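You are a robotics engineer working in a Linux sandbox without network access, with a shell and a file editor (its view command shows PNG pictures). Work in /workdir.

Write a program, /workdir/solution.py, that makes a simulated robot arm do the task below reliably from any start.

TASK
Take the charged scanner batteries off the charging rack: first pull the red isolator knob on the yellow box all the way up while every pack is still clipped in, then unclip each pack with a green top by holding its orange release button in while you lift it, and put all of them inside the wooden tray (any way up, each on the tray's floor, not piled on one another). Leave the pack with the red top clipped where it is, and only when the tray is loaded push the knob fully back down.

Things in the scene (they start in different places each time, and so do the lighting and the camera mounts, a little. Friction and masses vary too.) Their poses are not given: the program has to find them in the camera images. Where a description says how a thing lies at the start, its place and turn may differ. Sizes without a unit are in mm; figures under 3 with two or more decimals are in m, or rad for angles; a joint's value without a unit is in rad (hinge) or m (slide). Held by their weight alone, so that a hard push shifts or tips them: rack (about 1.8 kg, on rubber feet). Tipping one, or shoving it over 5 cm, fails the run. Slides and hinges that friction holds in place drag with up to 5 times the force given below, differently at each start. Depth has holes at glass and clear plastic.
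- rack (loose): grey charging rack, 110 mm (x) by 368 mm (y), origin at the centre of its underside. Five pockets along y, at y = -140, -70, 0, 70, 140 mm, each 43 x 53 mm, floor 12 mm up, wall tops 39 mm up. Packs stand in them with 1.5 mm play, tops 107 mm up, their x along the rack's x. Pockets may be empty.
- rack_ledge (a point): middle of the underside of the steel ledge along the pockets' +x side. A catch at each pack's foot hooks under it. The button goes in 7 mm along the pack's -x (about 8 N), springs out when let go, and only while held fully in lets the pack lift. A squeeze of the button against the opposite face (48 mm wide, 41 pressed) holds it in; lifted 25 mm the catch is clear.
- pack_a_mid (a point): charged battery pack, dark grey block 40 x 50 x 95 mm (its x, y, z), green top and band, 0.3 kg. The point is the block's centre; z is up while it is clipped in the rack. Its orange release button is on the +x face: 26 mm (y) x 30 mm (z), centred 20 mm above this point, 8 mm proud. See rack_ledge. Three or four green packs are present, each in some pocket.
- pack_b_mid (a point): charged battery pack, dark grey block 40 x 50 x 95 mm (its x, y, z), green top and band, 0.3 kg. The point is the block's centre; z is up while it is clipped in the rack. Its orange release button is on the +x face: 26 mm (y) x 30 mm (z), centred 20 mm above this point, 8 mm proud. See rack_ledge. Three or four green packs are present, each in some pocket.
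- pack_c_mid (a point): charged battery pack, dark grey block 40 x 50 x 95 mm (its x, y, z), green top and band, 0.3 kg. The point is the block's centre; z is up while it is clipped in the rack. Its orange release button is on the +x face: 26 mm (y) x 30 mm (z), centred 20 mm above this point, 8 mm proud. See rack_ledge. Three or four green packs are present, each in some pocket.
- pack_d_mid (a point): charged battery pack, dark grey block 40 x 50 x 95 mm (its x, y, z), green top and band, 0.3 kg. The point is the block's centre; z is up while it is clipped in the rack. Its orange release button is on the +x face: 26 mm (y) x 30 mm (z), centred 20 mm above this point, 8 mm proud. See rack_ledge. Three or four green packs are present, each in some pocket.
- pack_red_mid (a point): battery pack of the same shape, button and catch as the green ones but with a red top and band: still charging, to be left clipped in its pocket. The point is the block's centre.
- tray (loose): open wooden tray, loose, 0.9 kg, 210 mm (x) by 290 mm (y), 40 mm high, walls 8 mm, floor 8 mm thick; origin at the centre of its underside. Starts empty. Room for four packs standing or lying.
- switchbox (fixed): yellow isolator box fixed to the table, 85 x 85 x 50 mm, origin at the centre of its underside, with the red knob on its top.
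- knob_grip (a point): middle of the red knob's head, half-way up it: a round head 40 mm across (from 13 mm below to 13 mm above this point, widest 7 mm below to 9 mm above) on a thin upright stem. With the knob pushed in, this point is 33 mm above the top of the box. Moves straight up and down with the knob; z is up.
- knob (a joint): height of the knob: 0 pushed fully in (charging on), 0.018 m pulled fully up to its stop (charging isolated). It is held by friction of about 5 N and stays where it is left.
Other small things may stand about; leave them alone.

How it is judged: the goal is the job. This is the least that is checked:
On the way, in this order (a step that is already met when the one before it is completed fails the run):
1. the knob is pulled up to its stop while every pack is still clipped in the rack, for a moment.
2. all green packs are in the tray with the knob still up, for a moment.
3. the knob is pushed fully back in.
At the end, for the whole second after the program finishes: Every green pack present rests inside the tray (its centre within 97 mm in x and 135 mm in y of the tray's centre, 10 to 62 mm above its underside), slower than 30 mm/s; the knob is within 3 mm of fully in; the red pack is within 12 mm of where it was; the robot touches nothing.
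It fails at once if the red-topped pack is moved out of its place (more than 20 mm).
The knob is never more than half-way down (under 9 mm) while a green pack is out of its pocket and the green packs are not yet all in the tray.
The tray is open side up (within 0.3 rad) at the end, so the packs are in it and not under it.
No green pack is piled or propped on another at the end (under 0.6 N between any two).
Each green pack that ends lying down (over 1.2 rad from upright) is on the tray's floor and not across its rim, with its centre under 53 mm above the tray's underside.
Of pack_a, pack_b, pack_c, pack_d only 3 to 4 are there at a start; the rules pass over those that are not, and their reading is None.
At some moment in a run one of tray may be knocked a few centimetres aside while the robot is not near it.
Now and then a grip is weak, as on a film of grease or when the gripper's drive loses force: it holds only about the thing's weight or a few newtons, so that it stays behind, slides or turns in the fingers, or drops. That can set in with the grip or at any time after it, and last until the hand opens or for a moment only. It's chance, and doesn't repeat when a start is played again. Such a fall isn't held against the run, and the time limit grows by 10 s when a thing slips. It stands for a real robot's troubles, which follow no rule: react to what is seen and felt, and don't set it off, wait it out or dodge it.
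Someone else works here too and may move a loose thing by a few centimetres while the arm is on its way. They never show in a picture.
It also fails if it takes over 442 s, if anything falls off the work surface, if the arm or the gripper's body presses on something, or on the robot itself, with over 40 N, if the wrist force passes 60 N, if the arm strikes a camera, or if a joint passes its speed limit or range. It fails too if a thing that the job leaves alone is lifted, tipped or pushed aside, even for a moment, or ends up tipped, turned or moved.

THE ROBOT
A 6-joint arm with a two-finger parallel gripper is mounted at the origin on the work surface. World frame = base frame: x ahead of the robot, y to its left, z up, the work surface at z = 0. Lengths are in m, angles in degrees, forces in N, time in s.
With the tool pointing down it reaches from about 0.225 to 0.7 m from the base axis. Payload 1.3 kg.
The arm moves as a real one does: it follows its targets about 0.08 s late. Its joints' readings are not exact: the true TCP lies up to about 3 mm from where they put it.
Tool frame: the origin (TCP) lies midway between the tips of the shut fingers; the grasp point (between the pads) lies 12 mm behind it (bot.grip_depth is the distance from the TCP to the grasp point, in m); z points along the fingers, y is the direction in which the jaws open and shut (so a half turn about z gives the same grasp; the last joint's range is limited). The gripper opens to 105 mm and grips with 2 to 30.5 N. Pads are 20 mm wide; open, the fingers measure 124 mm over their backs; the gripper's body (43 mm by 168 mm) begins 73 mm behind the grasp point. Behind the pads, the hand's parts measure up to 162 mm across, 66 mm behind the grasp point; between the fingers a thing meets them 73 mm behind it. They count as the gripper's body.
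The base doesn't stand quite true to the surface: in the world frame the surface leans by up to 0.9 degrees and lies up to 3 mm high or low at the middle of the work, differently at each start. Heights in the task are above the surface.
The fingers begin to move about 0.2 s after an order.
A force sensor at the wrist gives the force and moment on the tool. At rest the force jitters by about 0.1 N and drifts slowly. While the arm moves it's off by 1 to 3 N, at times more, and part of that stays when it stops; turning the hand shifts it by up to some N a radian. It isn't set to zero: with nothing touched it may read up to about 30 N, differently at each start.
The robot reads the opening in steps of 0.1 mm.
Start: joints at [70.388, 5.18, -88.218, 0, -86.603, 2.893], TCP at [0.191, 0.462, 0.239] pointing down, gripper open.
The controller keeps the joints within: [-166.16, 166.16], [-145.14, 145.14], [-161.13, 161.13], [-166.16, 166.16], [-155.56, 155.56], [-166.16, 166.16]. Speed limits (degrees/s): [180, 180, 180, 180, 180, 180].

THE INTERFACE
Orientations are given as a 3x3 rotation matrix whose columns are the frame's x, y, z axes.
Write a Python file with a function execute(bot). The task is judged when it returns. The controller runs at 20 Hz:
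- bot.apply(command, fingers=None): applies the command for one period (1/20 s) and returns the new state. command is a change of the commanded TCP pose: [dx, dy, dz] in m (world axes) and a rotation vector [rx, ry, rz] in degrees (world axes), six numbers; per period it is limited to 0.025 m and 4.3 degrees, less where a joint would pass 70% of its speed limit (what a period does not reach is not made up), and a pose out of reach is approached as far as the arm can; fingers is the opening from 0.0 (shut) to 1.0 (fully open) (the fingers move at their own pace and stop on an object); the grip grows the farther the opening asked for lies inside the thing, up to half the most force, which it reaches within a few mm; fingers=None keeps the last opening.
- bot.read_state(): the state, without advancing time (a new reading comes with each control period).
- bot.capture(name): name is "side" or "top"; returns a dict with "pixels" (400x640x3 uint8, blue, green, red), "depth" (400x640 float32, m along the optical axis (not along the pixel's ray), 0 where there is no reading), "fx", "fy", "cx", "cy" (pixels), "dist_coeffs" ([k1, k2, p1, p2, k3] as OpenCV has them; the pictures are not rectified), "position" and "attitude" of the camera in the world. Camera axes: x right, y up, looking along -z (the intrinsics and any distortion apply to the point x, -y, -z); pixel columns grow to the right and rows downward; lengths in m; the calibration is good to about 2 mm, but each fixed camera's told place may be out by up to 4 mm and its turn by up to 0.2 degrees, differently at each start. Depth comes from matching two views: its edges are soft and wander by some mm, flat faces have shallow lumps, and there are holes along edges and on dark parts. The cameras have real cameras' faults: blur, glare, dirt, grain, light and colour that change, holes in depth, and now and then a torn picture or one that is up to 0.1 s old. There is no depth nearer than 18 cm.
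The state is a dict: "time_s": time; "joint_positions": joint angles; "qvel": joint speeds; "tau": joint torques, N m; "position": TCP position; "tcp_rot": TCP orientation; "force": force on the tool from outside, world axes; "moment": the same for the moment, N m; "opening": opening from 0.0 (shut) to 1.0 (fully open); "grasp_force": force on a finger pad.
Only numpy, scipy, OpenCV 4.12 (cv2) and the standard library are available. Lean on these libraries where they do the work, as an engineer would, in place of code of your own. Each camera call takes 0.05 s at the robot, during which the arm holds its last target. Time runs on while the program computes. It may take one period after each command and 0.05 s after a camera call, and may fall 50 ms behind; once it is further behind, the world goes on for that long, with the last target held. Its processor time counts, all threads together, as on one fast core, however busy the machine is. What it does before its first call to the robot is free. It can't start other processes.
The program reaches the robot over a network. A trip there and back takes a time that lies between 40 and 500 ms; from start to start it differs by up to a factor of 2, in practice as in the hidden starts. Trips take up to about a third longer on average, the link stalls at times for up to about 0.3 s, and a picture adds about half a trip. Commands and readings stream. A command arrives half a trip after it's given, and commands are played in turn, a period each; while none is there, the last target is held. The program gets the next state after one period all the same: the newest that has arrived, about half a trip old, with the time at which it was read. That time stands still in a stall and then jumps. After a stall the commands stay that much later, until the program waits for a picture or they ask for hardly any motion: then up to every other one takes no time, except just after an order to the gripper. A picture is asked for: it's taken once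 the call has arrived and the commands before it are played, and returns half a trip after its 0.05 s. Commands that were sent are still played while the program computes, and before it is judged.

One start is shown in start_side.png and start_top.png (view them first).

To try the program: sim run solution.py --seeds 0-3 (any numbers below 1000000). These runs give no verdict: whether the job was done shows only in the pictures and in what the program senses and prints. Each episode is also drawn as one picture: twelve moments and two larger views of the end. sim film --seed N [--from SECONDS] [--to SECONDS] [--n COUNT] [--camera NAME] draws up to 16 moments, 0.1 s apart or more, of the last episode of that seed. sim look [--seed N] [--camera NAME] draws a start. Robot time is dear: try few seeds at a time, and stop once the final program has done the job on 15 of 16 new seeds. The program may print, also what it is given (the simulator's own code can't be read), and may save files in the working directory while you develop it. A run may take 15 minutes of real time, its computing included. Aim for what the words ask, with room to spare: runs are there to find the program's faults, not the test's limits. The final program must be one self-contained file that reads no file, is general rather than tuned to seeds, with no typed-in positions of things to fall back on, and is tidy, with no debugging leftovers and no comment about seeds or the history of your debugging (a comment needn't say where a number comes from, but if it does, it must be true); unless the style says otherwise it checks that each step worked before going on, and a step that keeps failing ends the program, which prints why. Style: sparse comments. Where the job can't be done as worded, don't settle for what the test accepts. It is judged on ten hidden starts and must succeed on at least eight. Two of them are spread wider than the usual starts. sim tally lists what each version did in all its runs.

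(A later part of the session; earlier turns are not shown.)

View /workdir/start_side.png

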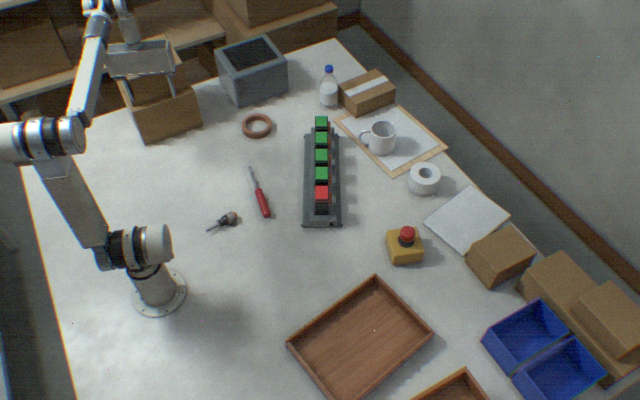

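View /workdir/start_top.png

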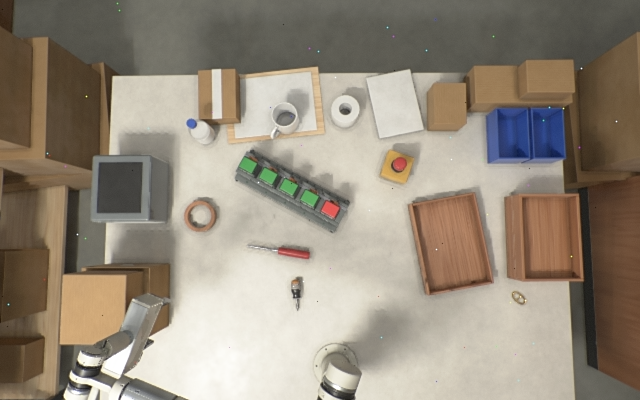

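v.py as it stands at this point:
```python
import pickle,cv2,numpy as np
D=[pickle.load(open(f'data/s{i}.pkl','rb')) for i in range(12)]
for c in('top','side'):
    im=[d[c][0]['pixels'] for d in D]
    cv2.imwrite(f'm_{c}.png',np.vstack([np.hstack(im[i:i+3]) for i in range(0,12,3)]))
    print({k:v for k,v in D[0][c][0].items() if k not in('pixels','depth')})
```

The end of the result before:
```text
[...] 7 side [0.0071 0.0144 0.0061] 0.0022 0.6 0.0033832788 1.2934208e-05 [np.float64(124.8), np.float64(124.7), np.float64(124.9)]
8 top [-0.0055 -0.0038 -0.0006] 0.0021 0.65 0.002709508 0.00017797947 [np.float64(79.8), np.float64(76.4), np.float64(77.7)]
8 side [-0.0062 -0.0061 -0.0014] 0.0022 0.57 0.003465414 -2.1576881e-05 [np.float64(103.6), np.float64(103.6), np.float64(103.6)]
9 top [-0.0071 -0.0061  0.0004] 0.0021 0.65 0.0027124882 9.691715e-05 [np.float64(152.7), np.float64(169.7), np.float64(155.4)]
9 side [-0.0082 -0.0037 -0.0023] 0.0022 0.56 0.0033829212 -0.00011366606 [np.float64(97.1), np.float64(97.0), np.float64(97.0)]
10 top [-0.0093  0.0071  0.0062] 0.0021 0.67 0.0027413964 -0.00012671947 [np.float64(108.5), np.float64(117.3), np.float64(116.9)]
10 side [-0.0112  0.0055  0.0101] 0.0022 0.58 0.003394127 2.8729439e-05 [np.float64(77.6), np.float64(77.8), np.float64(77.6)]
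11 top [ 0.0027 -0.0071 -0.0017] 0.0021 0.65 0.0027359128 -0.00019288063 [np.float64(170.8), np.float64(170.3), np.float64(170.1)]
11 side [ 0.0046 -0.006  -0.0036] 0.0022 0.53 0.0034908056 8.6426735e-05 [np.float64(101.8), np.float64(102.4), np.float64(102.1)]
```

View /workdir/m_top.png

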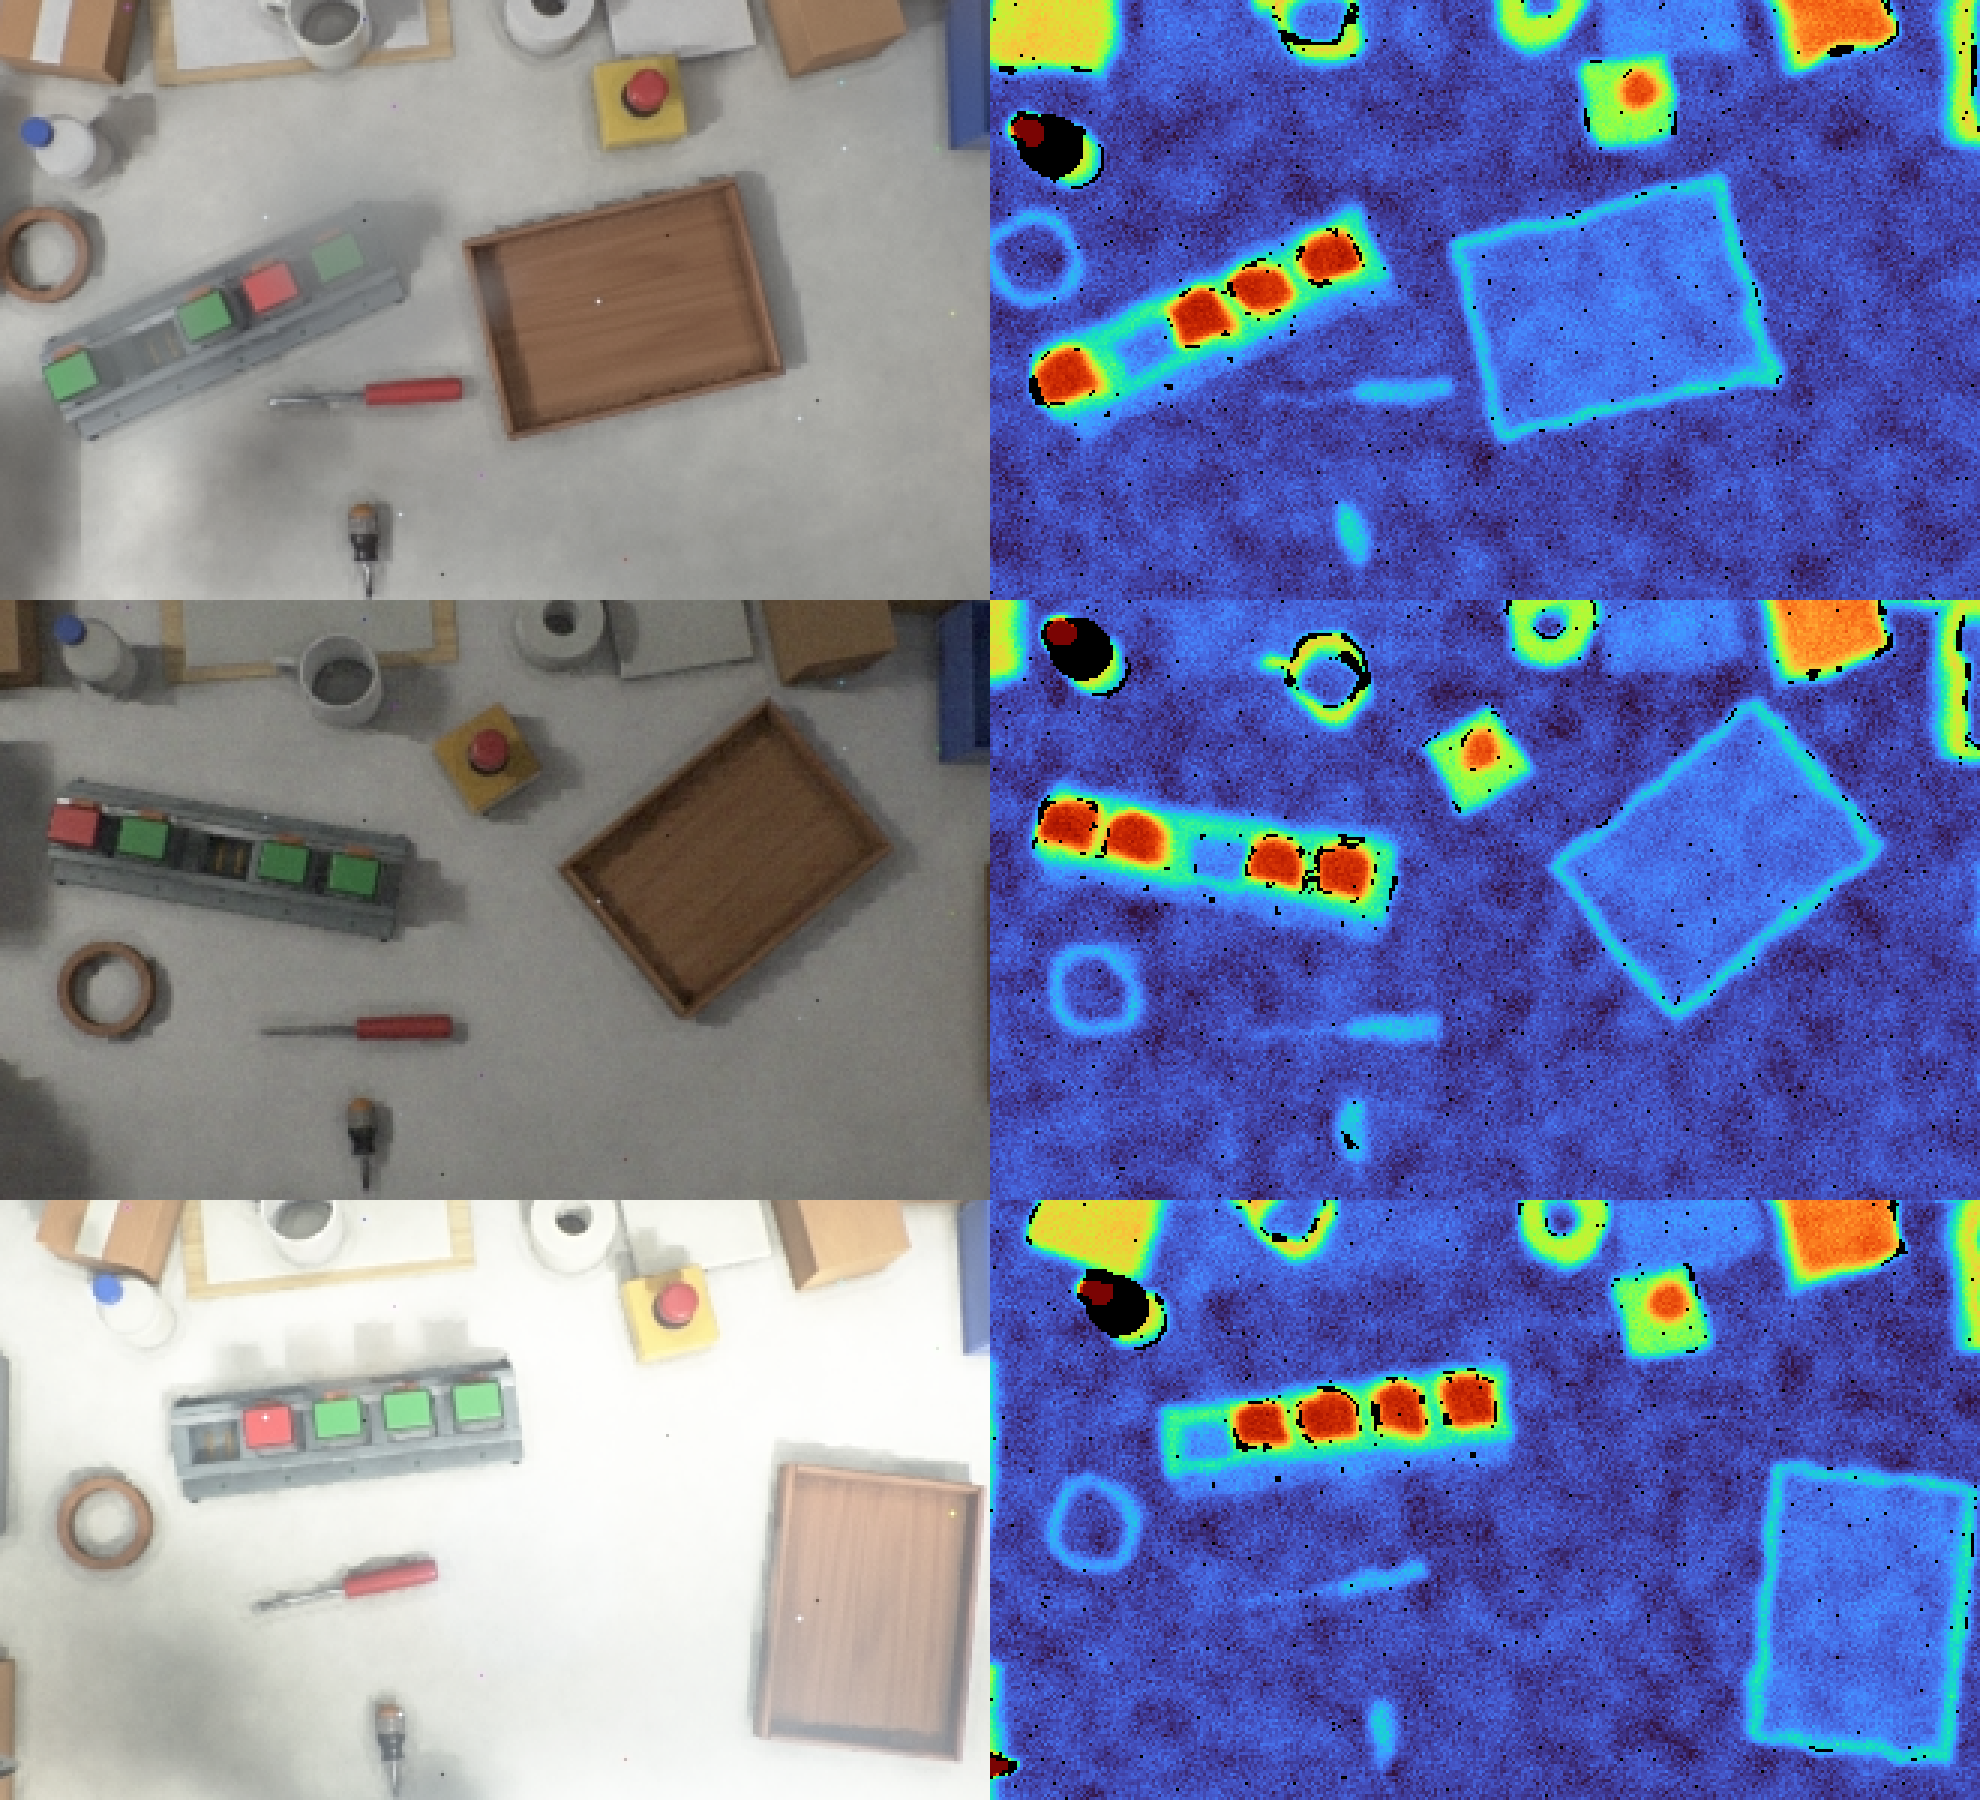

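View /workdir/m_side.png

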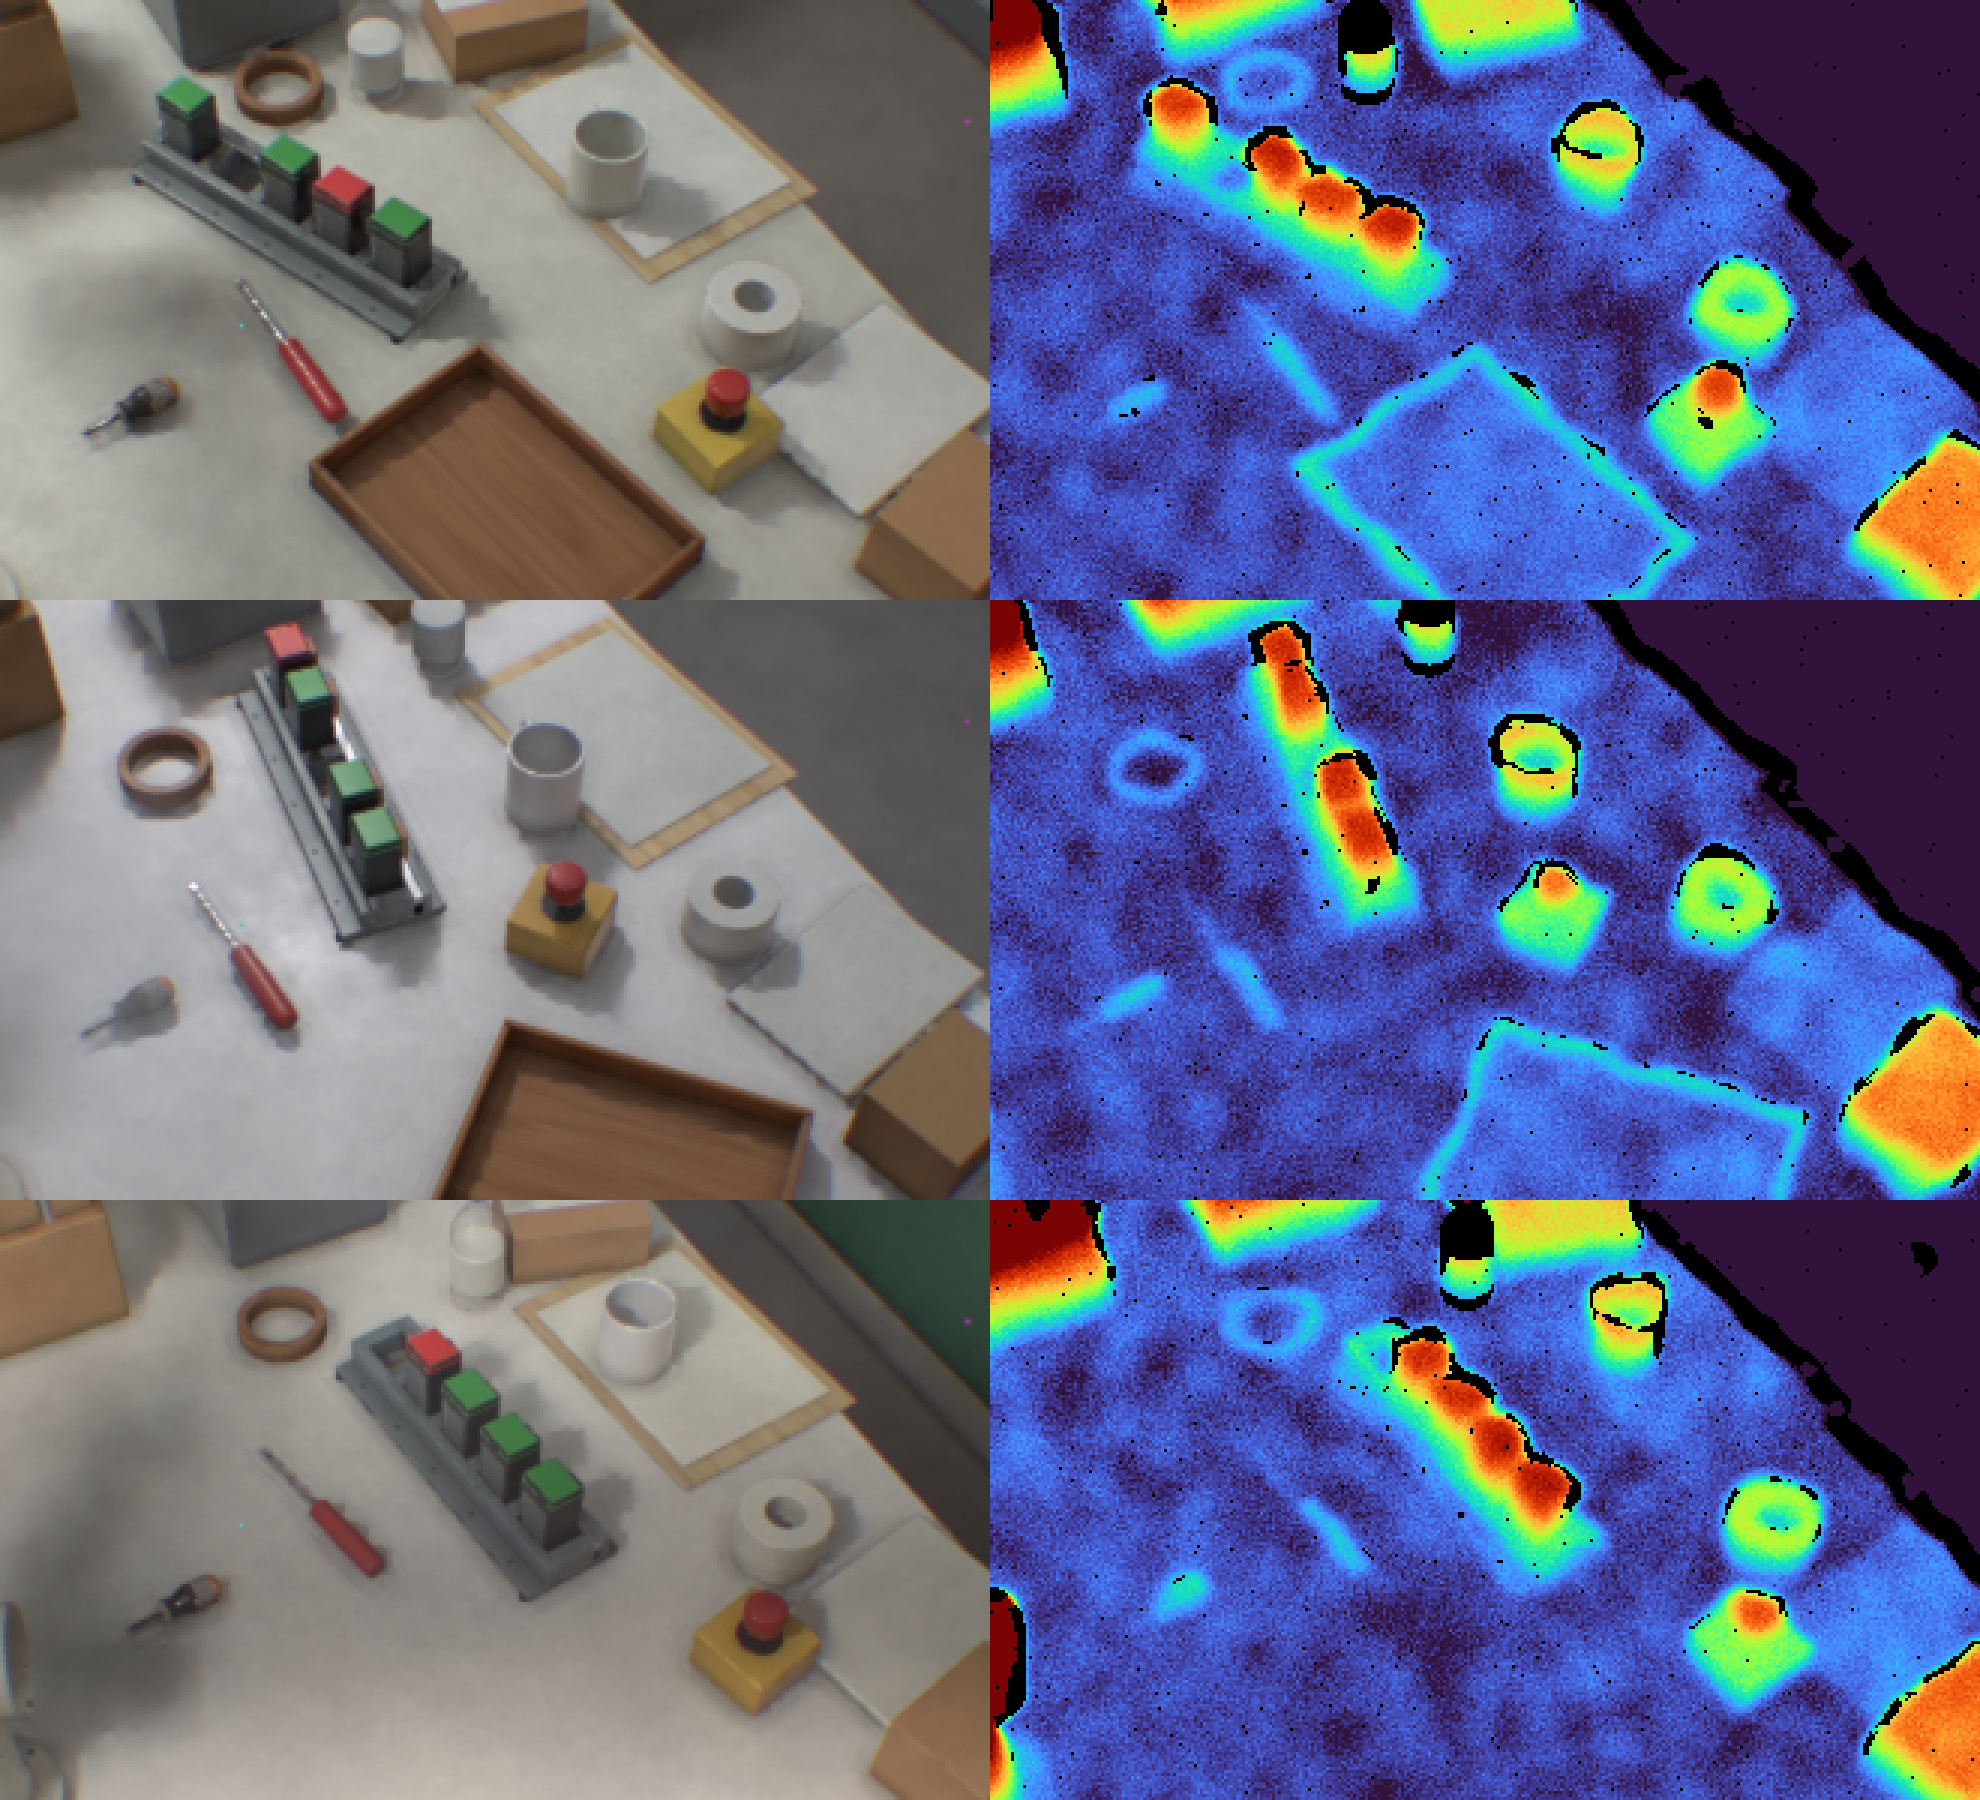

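```bash
cd /workdir; cat > p_see.py <<'E'
"""Isolate the charger, move the green packs from the rack to the tray, switch on again."""
import cv2
import numpy as np
from scipy import ndimage, optimize
from scipy.spatial import cKDTree
from scipy.spatial.transform import Rotation

PACK = np.array([0.040, 0.050, 0.095])
PACK_TOP = 0.107
BUTTON_BELOW_TOP = 0.0275
POCKETS = (-0.14, -0.07, 0.0, 0.07, 0.14)
RACK_HALF = np.array([0.055, 0.184])
TRAY_HALF = np.array([0.105, 0.145])
TRAY_WALL = TRAY_FLOOR = 0.008
KNOB_HEIGHT = 0.083
KNOB_TRAVEL = 0.018

CELL = 0.004
GRID_ORIGIN = np.array([-0.15, -0.8])
GRID_SHAPE = (250, 400)
GRID = GRID_ORIGIN + CELL * np.moveaxis(np.indices(GRID_SHAPE), 0, -1)


class Failure(Exception):
    pass


def unit(angle):
    return np.array([np.cos(angle), np.sin(angle)])


def wrap(angle, period=2 * np.pi):
    return (angle + period / 2) % period - period / 2


def box_distance(points, half):
    """Signed distance from points to a centred, axis-aligned box."""
    d = np.abs(points) - half
    return np.linalg.norm(np.maximum(d, 0), axis=-1) + np.minimum(d.max(-1), 0)


class Frame:
    """A place and a turn on the table."""

    def __init__(self, xy, yaw):
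        self.xy, self.yaw = np.array(xy, float), float(yaw)
        self.axes = np.array([unit(yaw), unit(yaw + np.pi / 2)])

    def local(self, xy):
        return (xy - self.xy) @ self.axes.T

    def world(self, xy):
        return np.asarray(xy) @ self.axes + self.xy


# ---------------------------------------------------------------- seeing

class Camera:
    """A fixed camera. Its points are (x, y, height above the table)."""

    def __init__(self, shot):
        matrix = np.array([[shot["fx"], 0, shot["cx"]], [0, shot["fy"], shot["cy"]], [0, 0, 1]])
        rows, cols = np.indices(shot["depth"].shape, float)
        flat = cv2.undistortPoints(np.dstack([cols, rows]).reshape(-1, 1, 2), matrix,
                                   np.asarray(shot["dist_coeffs"], float)).reshape(*rows.shape, 2)
        rays = np.dstack([flat[..., 0], -flat[..., 1], -np.ones_like(rows)]) @ np.asarray(shot["attitude"]).T
        origin = np.array(shot["position"], float)
        self.table = self.fit_table((origin + rays * shot["depth"][..., None])[shot["depth"] > 0])
        rays[..., 2] -= rays[..., :2] @ self.table[:2]
        origin[2] -= origin[:2] @ self.table[:2] + self.table[2]
        self.rays, self.origin = rays, origin

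    @staticmethod
    def fit_table(points):
        points = points[(np.abs(points[:, 2]) < 0.03) & (points[:, 0] > 0) & (np.hypot(*points[:, :2].T) < 0.65)]
        terms = np.c_[points[:, :2], np.ones(len(points))]
        plane = np.array([0, 0, np.median(points[:, 2])])
        for band in (0.015, 0.008, 0.006, 0.005, 0.005):
            near = np.abs(terms @ plane - points[:, 2]) < band
            plane = np.linalg.lstsq(terms[near], points[near, 2], rcond=None)[0]
        return plane


class View:
    """The median of some shots of one camera."""

    def __init__(self, camera, shots):
        self.camera = camera
        depths = np.sort([np.where(s["depth"] > 0, s["depth"], np.nan) for s in shots], axis=0)
        count = np.isfinite(depths).sum(0, keepdims=True)
        depth = (np.take_along_axis(depths, (count - 1) // 2, 0) + np.take_along_axis(depths, count // 2, 0))[0] / 2
        self.points = camera.origin + camera.rays * depth[..., None]
        self.height = self.points[..., 2]
        pixels = cv2.medianBlur(np.median([s["pixels"] for s in shots], axis=0).astype(np.uint8), 3).astype(np.float32)
        table = (np.abs(self.height) < 0.004) & (np.linalg.norm(self.points[..., :2], axis=-1) < 0.65)
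        blue, green, red = np.moveaxis(pixels / np.median(pixels[table], axis=0), -1, 0)
        self.light = (blue + green + red) / 3
        scale = self.light + 0.1
        self.green = (green - np.maximum(red, blue)) / scale
        self.red = (red - green - np.abs(green - blue)) / scale
        self.yellow = (np.minimum(red, green) - blue) / scale
        self.warm = (red - blue) / scale

    def at_height(self, height):
        """Where each pixel's ray crosses a height."""
        origin, rays = self.camera.origin, self.camera.rays
        return origin[:2] + rays[..., :2] * (height - origin[2]) / rays[..., 2:]

    def patch(self, colour, xy, height, radius):
        """Centre and strength of the coloured patch at about xy, or None."""
        plane = self.at_height(height)
        distance = np.linalg.norm(plane - xy, axis=-1)
        strength = getattr(self, colour)
        peak = np.percentile(strength[distance < 0.018], 75)
        if peak < 0.04:
            return None
        labels, _ = ndimage.label((strength > peak / 2) & (distance < radius))
        core = labels[(distance < 0.018) & (labels > 0)]
        return plane[labels == np.bincount(core).argmax()].mean(0), peak


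def grid_share(views, test):
    """Per table cell, the share of its low points that pass a test (0 where nothing is seen)."""
    passed, seen = np.zeros((2, *GRID_SHAPE), np.float32)
    for view in views:
        low = (view.height > -0.02) & (view.height < 0.125)
        cells = np.round((view.points[low][:, :2] - GRID_ORIGIN) / CELL).astype(int)
        inside = ((cells >= 0) & (cells < GRID_SHAPE)).all(1)
        index = np.ravel_multi_index(cells[inside].T, GRID_SHAPE)
        passed += np.bincount(index, test(view)[low][inside], seen.size).reshape(GRID_SHAPE)
        seen += np.bincount(index, None, seen.size).reshape(GRID_SHAPE)
    return cv2.GaussianBlur(passed, (3, 3), 0) / (cv2.GaussianBlur(seen, (3, 3), 0) + 0.01)


def match(layers):
    """Best frame and score for (map, template) pairs; a template weighs points of the frame."""
    offsets = CELL * (np.moveaxis(np.indices((111, 111)), 0, -1) - 55)
    best = -np.inf, None
    for yaw in np.radians(np.arange(-90, 90, 3)):
        local = Frame((0, 0), yaw).local(offsets)
        score = sum(cv2.filter2D(grid, -1, np.float32(template(local)), borderType=cv2.BORDER_CONSTANT)
                    for grid, template in layers)
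        if score.max() > best[0]:
            best = score.max(), Frame(GRID[np.unravel_index(score.argmax(), GRID_SHAPE)], yaw)
    return polish(layers, best[1])


def polish(layers, frame):
    offsets = CELL * (np.indices((111, 111)).reshape(2, -1).T - 55)
    terms = []
    for grid, template in layers:
        weights = template(offsets)
        terms.append((cv2.GaussianBlur(grid, (0, 0), 1.0), offsets[weights != 0], weights[weights != 0]))

    def cost(pose):
        trial = Frame(pose[:2], pose[2])
        return -sum(weights @ ndimage.map_coordinates(grid, ((trial.world(local) - GRID_ORIGIN) / CELL).T, order=1)
                    for grid, local, weights in terms)

    start = np.r_[frame.xy, frame.yaw]
    simplex = np.vstack([start, start + np.diag([0.004, 0.004, 0.03])])
    fit = optimize.minimize(cost, start, method="Nelder-Mead", options={"initial_simplex": simplex, "xatol": 3e-4})
    return Frame(fit.x[:2], fit.x[2]), -fit.fun


def band(local, half, inner, outer):
    """Weights that average over a band along a rectangle's outline."""
    distance = (np.abs(local) - half).max(-1)
    mask = (distance > inner) & (distance < outer)
    return mask / mask.sum()


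def find_tray(views):
    rim = grid_share(views, lambda v: (v.height > 0.017) & (v.height < 0.048))
    floor = grid_share(views, lambda v: (v.height < 0.017) & (v.warm > 0.15))
    return match([
        (rim, lambda p: band(p, TRAY_HALF, -0.010, 0.002)
         - (band(p, TRAY_HALF, -0.034, -0.018) + band(p, TRAY_HALF, 0.010, 0.022)) / 2),
        (floor, lambda p: band(p, TRAY_HALF, -1, -0.014) / 2)])


def pocket_weights(local):
    mask = sum(box_distance(local - (0, y), PACK[:2] / 2) < 0.001 for y in POCKETS)
    return mask / mask.sum()


def find_rack(views):
    walls = grid_share(views, lambda v: v.height > 0.026)
    tops = grid_share(views, lambda v: (v.height > 0.09) & ((v.green > 0.05) | (v.red > 0.15)))
    half = (0.034, RACK_HALF[1])
    return match([(walls, lambda p: band(p, half, -0.014, 0) - band(p, half, 0.012, 0.028)),
                  (tops, pocket_weights)])


def find_knob(views):
    head = grid_share(views, lambda v: (v.height > 0.07) & (v.red > 0.1))
    box = grid_share(views, lambda v: (np.abs(v.height - 0.05) < 0.012) & (v.yellow > 0.12))
    radius = CELL * np.hypot(*(np.indices((23, 23)) - 11))
    disc, ring = radius < 0.018, (radius > 0.026) & (radius < 0.042)
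    score = cv2.filter2D(head, -1, disc / disc.sum()) * cv2.filter2D(box, -1, ring / ring.sum())
    return GRID[np.unravel_index(score.argmax(), GRID_SHAPE)], score.max()
E
cat > t1.py <<'E'
from p_see import *
import pickle,time
np.set_printoptions(precision=1,suppress=True,linewidth=200)
ims=[];prof=[];kp=[]
for i in range(12):
    d=pickle.load(open(f'data/s{i}.pkl','rb'))
    t=time.process_time()
    V=[View(Camera(d[c][0]),d[c]) for c in('top','side')]; t1=time.process_time()
    tr,s1=find_tray(V); t2=time.process_time(); rk,s2=find_rack(V); k,s3=find_knob(V)
    print(i,'tray',tr.xy*1e3,round(np.degrees(tr.yaw)),round(s1,2),'rack',rk.xy*1e3,round(np.degrees(rk.yaw),1),round(s2,2),'knob',k*1e3,round(s3,2),round(t1-t,2),round(t2-t1,2))
    a=[v.patch('red',k,.084,.035) for v in V]; print('   knob',(a[1][0]-a[0][0])*1e3,round(a[0][1],2),round(a[1][1],2))
    P=V[0].points.reshape(-1,3); kp.append(np.c_[np.linalg.norm(P[:,:2]-a[0][0],axis=1),P[:,2]])
    for y in POCKETS:
        for c in('green','red'):
            a=[v.patch(c,rk.world((0,y)),.105,.04) for v in V]
            if a[0] and a[1]: print('   ',c,(rk.local(a[0][0])-(0,y))*1e3,(a[1][0]-a[0][0])*1e3,round(a[0][1],2),round(a[1][1],2))
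            elif a[0] or a[1]: print('   ???',c,a)
    prof.append(np.c_[rk.local(P[:,:2]),P[:,2]])
P=np.vstack(prof);P=P[np.isfinite(P[:,2])]
for x in np.arange(-.07,.071,.005): 
    m=(abs(P[:,0]-x)<.0025)&(abs(P[:,1])<.17); print(round(x*1e3),np.percentile(P[m,2],[10,50,90])*1e3)
E
python3 t1.py
```

```text
0 tray [ 472.7 -139.9] 13 1.15 rack [464.8 274.7] 23.7 1.35 knob [ 686. -164.] 0.69 0.19 0.65
   knob [-6.7 -3.8] 0.76 0.93
    green [-2.5 -3.4] [-6.4 -4.3] 0.08 0.53
    red [-2.2 -1.3] [-6.8 -6.2] 0.59 0.94
    green [-2.7 -5.7] [-7.2 -2.9] 0.26 0.52
   ??? red [None, (array([0.5, 0.3]), np.float32(0.11609865))]
    green [-2.9 -2.7] [-5.7 -6.5] 0.34 0.5
1 tray [ 467.1 -211.4] -11 1.09 rack [637.2 282.3] 28.6 1.49 knob [ 650. -288.] 0.69 0.39 0.68
   knob [  2.8 -11. ] 0.77 0.92
    red [-4.9  1.3] [  1.5 -13.8] 0.85 1.06
    green [-6.   1.3] [  2.5 -12.3] 0.47 0.58
    green [-6.  1.] [  4.6 -13.2] 0.48 0.58
    green [-5.5  0.4] [  2.4 -14.5] 0.48 0.6
    green [-6.1 -0.8] [ 3.5 -9.4] 0.47 0.6
2 tray [ 535.8 -254.3] 40 1.05 rack [528.7 271.6] -9.0 1.36 knob [634.   0.] 0.57 0.37 0.66
   knob [3.1 0.3] 0.75 0.75
    green [-6.1 -4.2] [ 1.5 -1.3] 0.47 0.24
    green [-5.5 -5.6] [2.8 2.9] 0.47 0.26
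   ??? red [None, (array([0.5, 0.3]), np.float32(0.07514162))]
    green [-5.1 -4.6] [2.6 3.8] 0.4 0.3
    red [-3.9 -7.3] [3.1 9.5] 0.65 0.56
3 tray [ 388.3 -187.8] 44 1.09 rack [522.1 203.8] -14.5 1.38 knob [ 638. -104.] 0.65 0.36 0.59
   knob [-1.3 -5.2] 0.79 0.73
    green [-5.8 -3.7] [-3.  -3.2] 0.41 0.2
    red [-5.8 -4.8] [-1.5 -1.3] 0.83 0.52
    green [-5.8 -4.6] [-0.4 -0. ] 0.37 0.24
    red [-12.2   2.4] [ 8.1 -9.1] 0.11 0.07
    green [-5.1 -3.8] [-0.8 -4. ] 0.31 0.31
4 tray [ 471.8 -354.9] 59 1.11 rack [576.8 224. ] -21.9 1.39 knob [ 686. -132.] 0.68 0.38 0.65
   knob [-3.5 -4.3] 0.79 1.05
    green [-2.8 -2. ] [-1.9 -1.2] 0.5 0.62
    green [-2.3 -2.5] [-4.  -1.6] 0.5 0.65
    green [-2.6 -1.1] [-2.3 -0.8] 0.47 0.69
    red [-1.6 -2.7] [-2.9 -0.4] 0.82 1.1
5 tray [ 376.9 -248.8] -23 1.11 rack [470.  161.4] 16.6 1.38 knob [654. -92.] 0.6 0.37 0.65
   knob [-3.1 -1.3] 0.74 0.87
    red [-1.7 -3.5] [-4.9 -0.2] 0.84 0.89
    green [-3.3 -4. ] [-2.   0.4] 0.44 0.49
    green [-3.4 -4. ] [-1.8  0.3] 0.41 0.48
    green [-3.4 -4.4] [-2.6  0.1] 0.39 0.47
   ??? red [None, (array([0.4, 0.3]), np.float32(0.09053775))]
6 tray [ 489.1 -324.9] -83 1.04 rack [621.6 283.4] 21.2 1.48 knob [ 690. -156.] 0.65 0.37 0.64
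   knob [2.1 0. ] 0.8 0.96
    green [-7.5 -1.9] [4.5 1.5] 0.49 0.61
    green [-7.  -2.4] [5.6 1.9] 0.49 0.62
    red [-6.2 -2.4] [4.8 2.3] 0.87 1.13
    green [-6.4 -2.1] [3.9 0.7] 0.5 0.62
    green [-5.9 -2.4] [5.3 4. ] 0.49 0.63
7 tray [ 422.2 -166.8] 66 1.1 rack [457.  279.3] 27.2 1.57 knob [ 682. -180.] 0.55 0.35 0.6
   knob [-3.2  3.6] 0.79 0.51
    green [-3.4 -2.9] [-4.9 -1.8] 0.43 0.44
    green [-3.6 -4. ] [-5.7 -1.7] 0.45 0.5
    green [-4.1 -3.8] [-5.3 -2.8] 0.46 0.53
    red [-3.5 -3. ] [-6.5 -3.2] 0.85 0.96
    green [-4.2 -2.9] [-4.4 -4.6] 0.46 0.56
8 tray [ 390.1 -321.8] 55 1.09 rack [520.3 312.7] 25.8 1.39 knob [ 682. -196.] 0.63 0.36 0.6
   knob [-2.2 -3.2] 0.77 0.88
    green [-4.1 -2.6] [-0.4 -0.6] 0.44 0.52
    green [-4.  -2.3] [-1.1 -1.4] 0.46 0.52
    red [-3.7 -2.2] [-2.5 -0.6] 0.86 0.97
    green [-5.1 -2.7] [-0.9 -2.1] 0.44 0.52
9 tray [ 481.7 -266.9] 19 1.06 rack [530.5 204.1] 5.0 1.34 knob [ 686. -132.] 0.54 0.35 0.59
   knob [-9.5  1.2] 0.65 0.74
    green [-0.4 -4.2] [-8.4  4.4] 0.44 0.49
    green [-0.5 -4.2] [-9.9  4.5] 0.44 0.48
    red [-0.2 -4.1] [-10.4   6.3] 0.73 0.88
    green [-1.8 -4.4] [-9.8  3.9] 0.41 0.47
10 tray [ 409.  -287.6] 62 1.08 rack [565.6 119.5] -27.8 1.27 knob [ 626. -140.] 0.7 0.35 0.62
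   knob [-9.4 -0.8] 0.75 0.79
    green [ 0.7 -0.4] [-8.8 -1.1] 0.46 0.51
    red [ 2.  -1.9] [-8.1  2.8] 0.86 0.95
    green [ 1.1 -1.9] [-8.3  1.3] 0.47 0.53
    green [ 1.1 -2.7] [-8.8  0.9] 0.5 0.53
11 tray [ 364.6 -382.1] 84 0.96 rack [565.6 172.5] 6.7 1.3 knob [ 682. -176.] 0.58 0.36 0.61
   knob [5.1 0.7] 0.47 0.75
    green [-8.2 -3.2] [6.1 4.3] 0.33 0.46
    green [-7.8 -3.2] [6.7 4.5] 0.34 0.47
    green [-7.8 -3.4] [7. 6.] 0.36 0.47
    red [-6.8 -3.5] [5.3 3.6] 0.63 0.89
-70 [-3.4 -0.1  3.2]
-65 [-2.5  1.1  5.2]
-60 [-0.2  4.3  9.7]
-55 [ 3.6  8.5 13. ]
-50 [ 7.5 11.  14.7]
-45 [ 9.5 13.3 18.3]
-40 [12.5 19.2 29.9]
-35 [19.  30.3 38.7]
-30 [30.  38.4 58.3]
-25 [34.8 52.1 93.6]
-20 [ 37.   80.2 104.7]
-15 [ 32.   98.2 107.8]
-10 [ 24.7 102.1 108.5]
-5 [ 27.2 102.7 108.6]
0 [ 23.4 102.5 108.4]
5 [ 23.  101.5 107.9]
10 [ 21.1  95.1 106.2]
15 [ 24.4  83.1 101.5]
20 [32.7 65.5 91.4]
25 [36.6 51.3 77.7]
30 [34.3 41.6 58.9]
35 [26.2 34.1 45.4]
40 [16.6 24.2 32.5]
45 [ 8.3 14.6 22.8]
50 [ 2.5  7.6 14. ]
55 [-1.2  2.7  7.6]
60 [-3.   0.2  3.9]
65 [-3.9 -0.6  3.1]
70 [-4.  -0.7  3. ]
```

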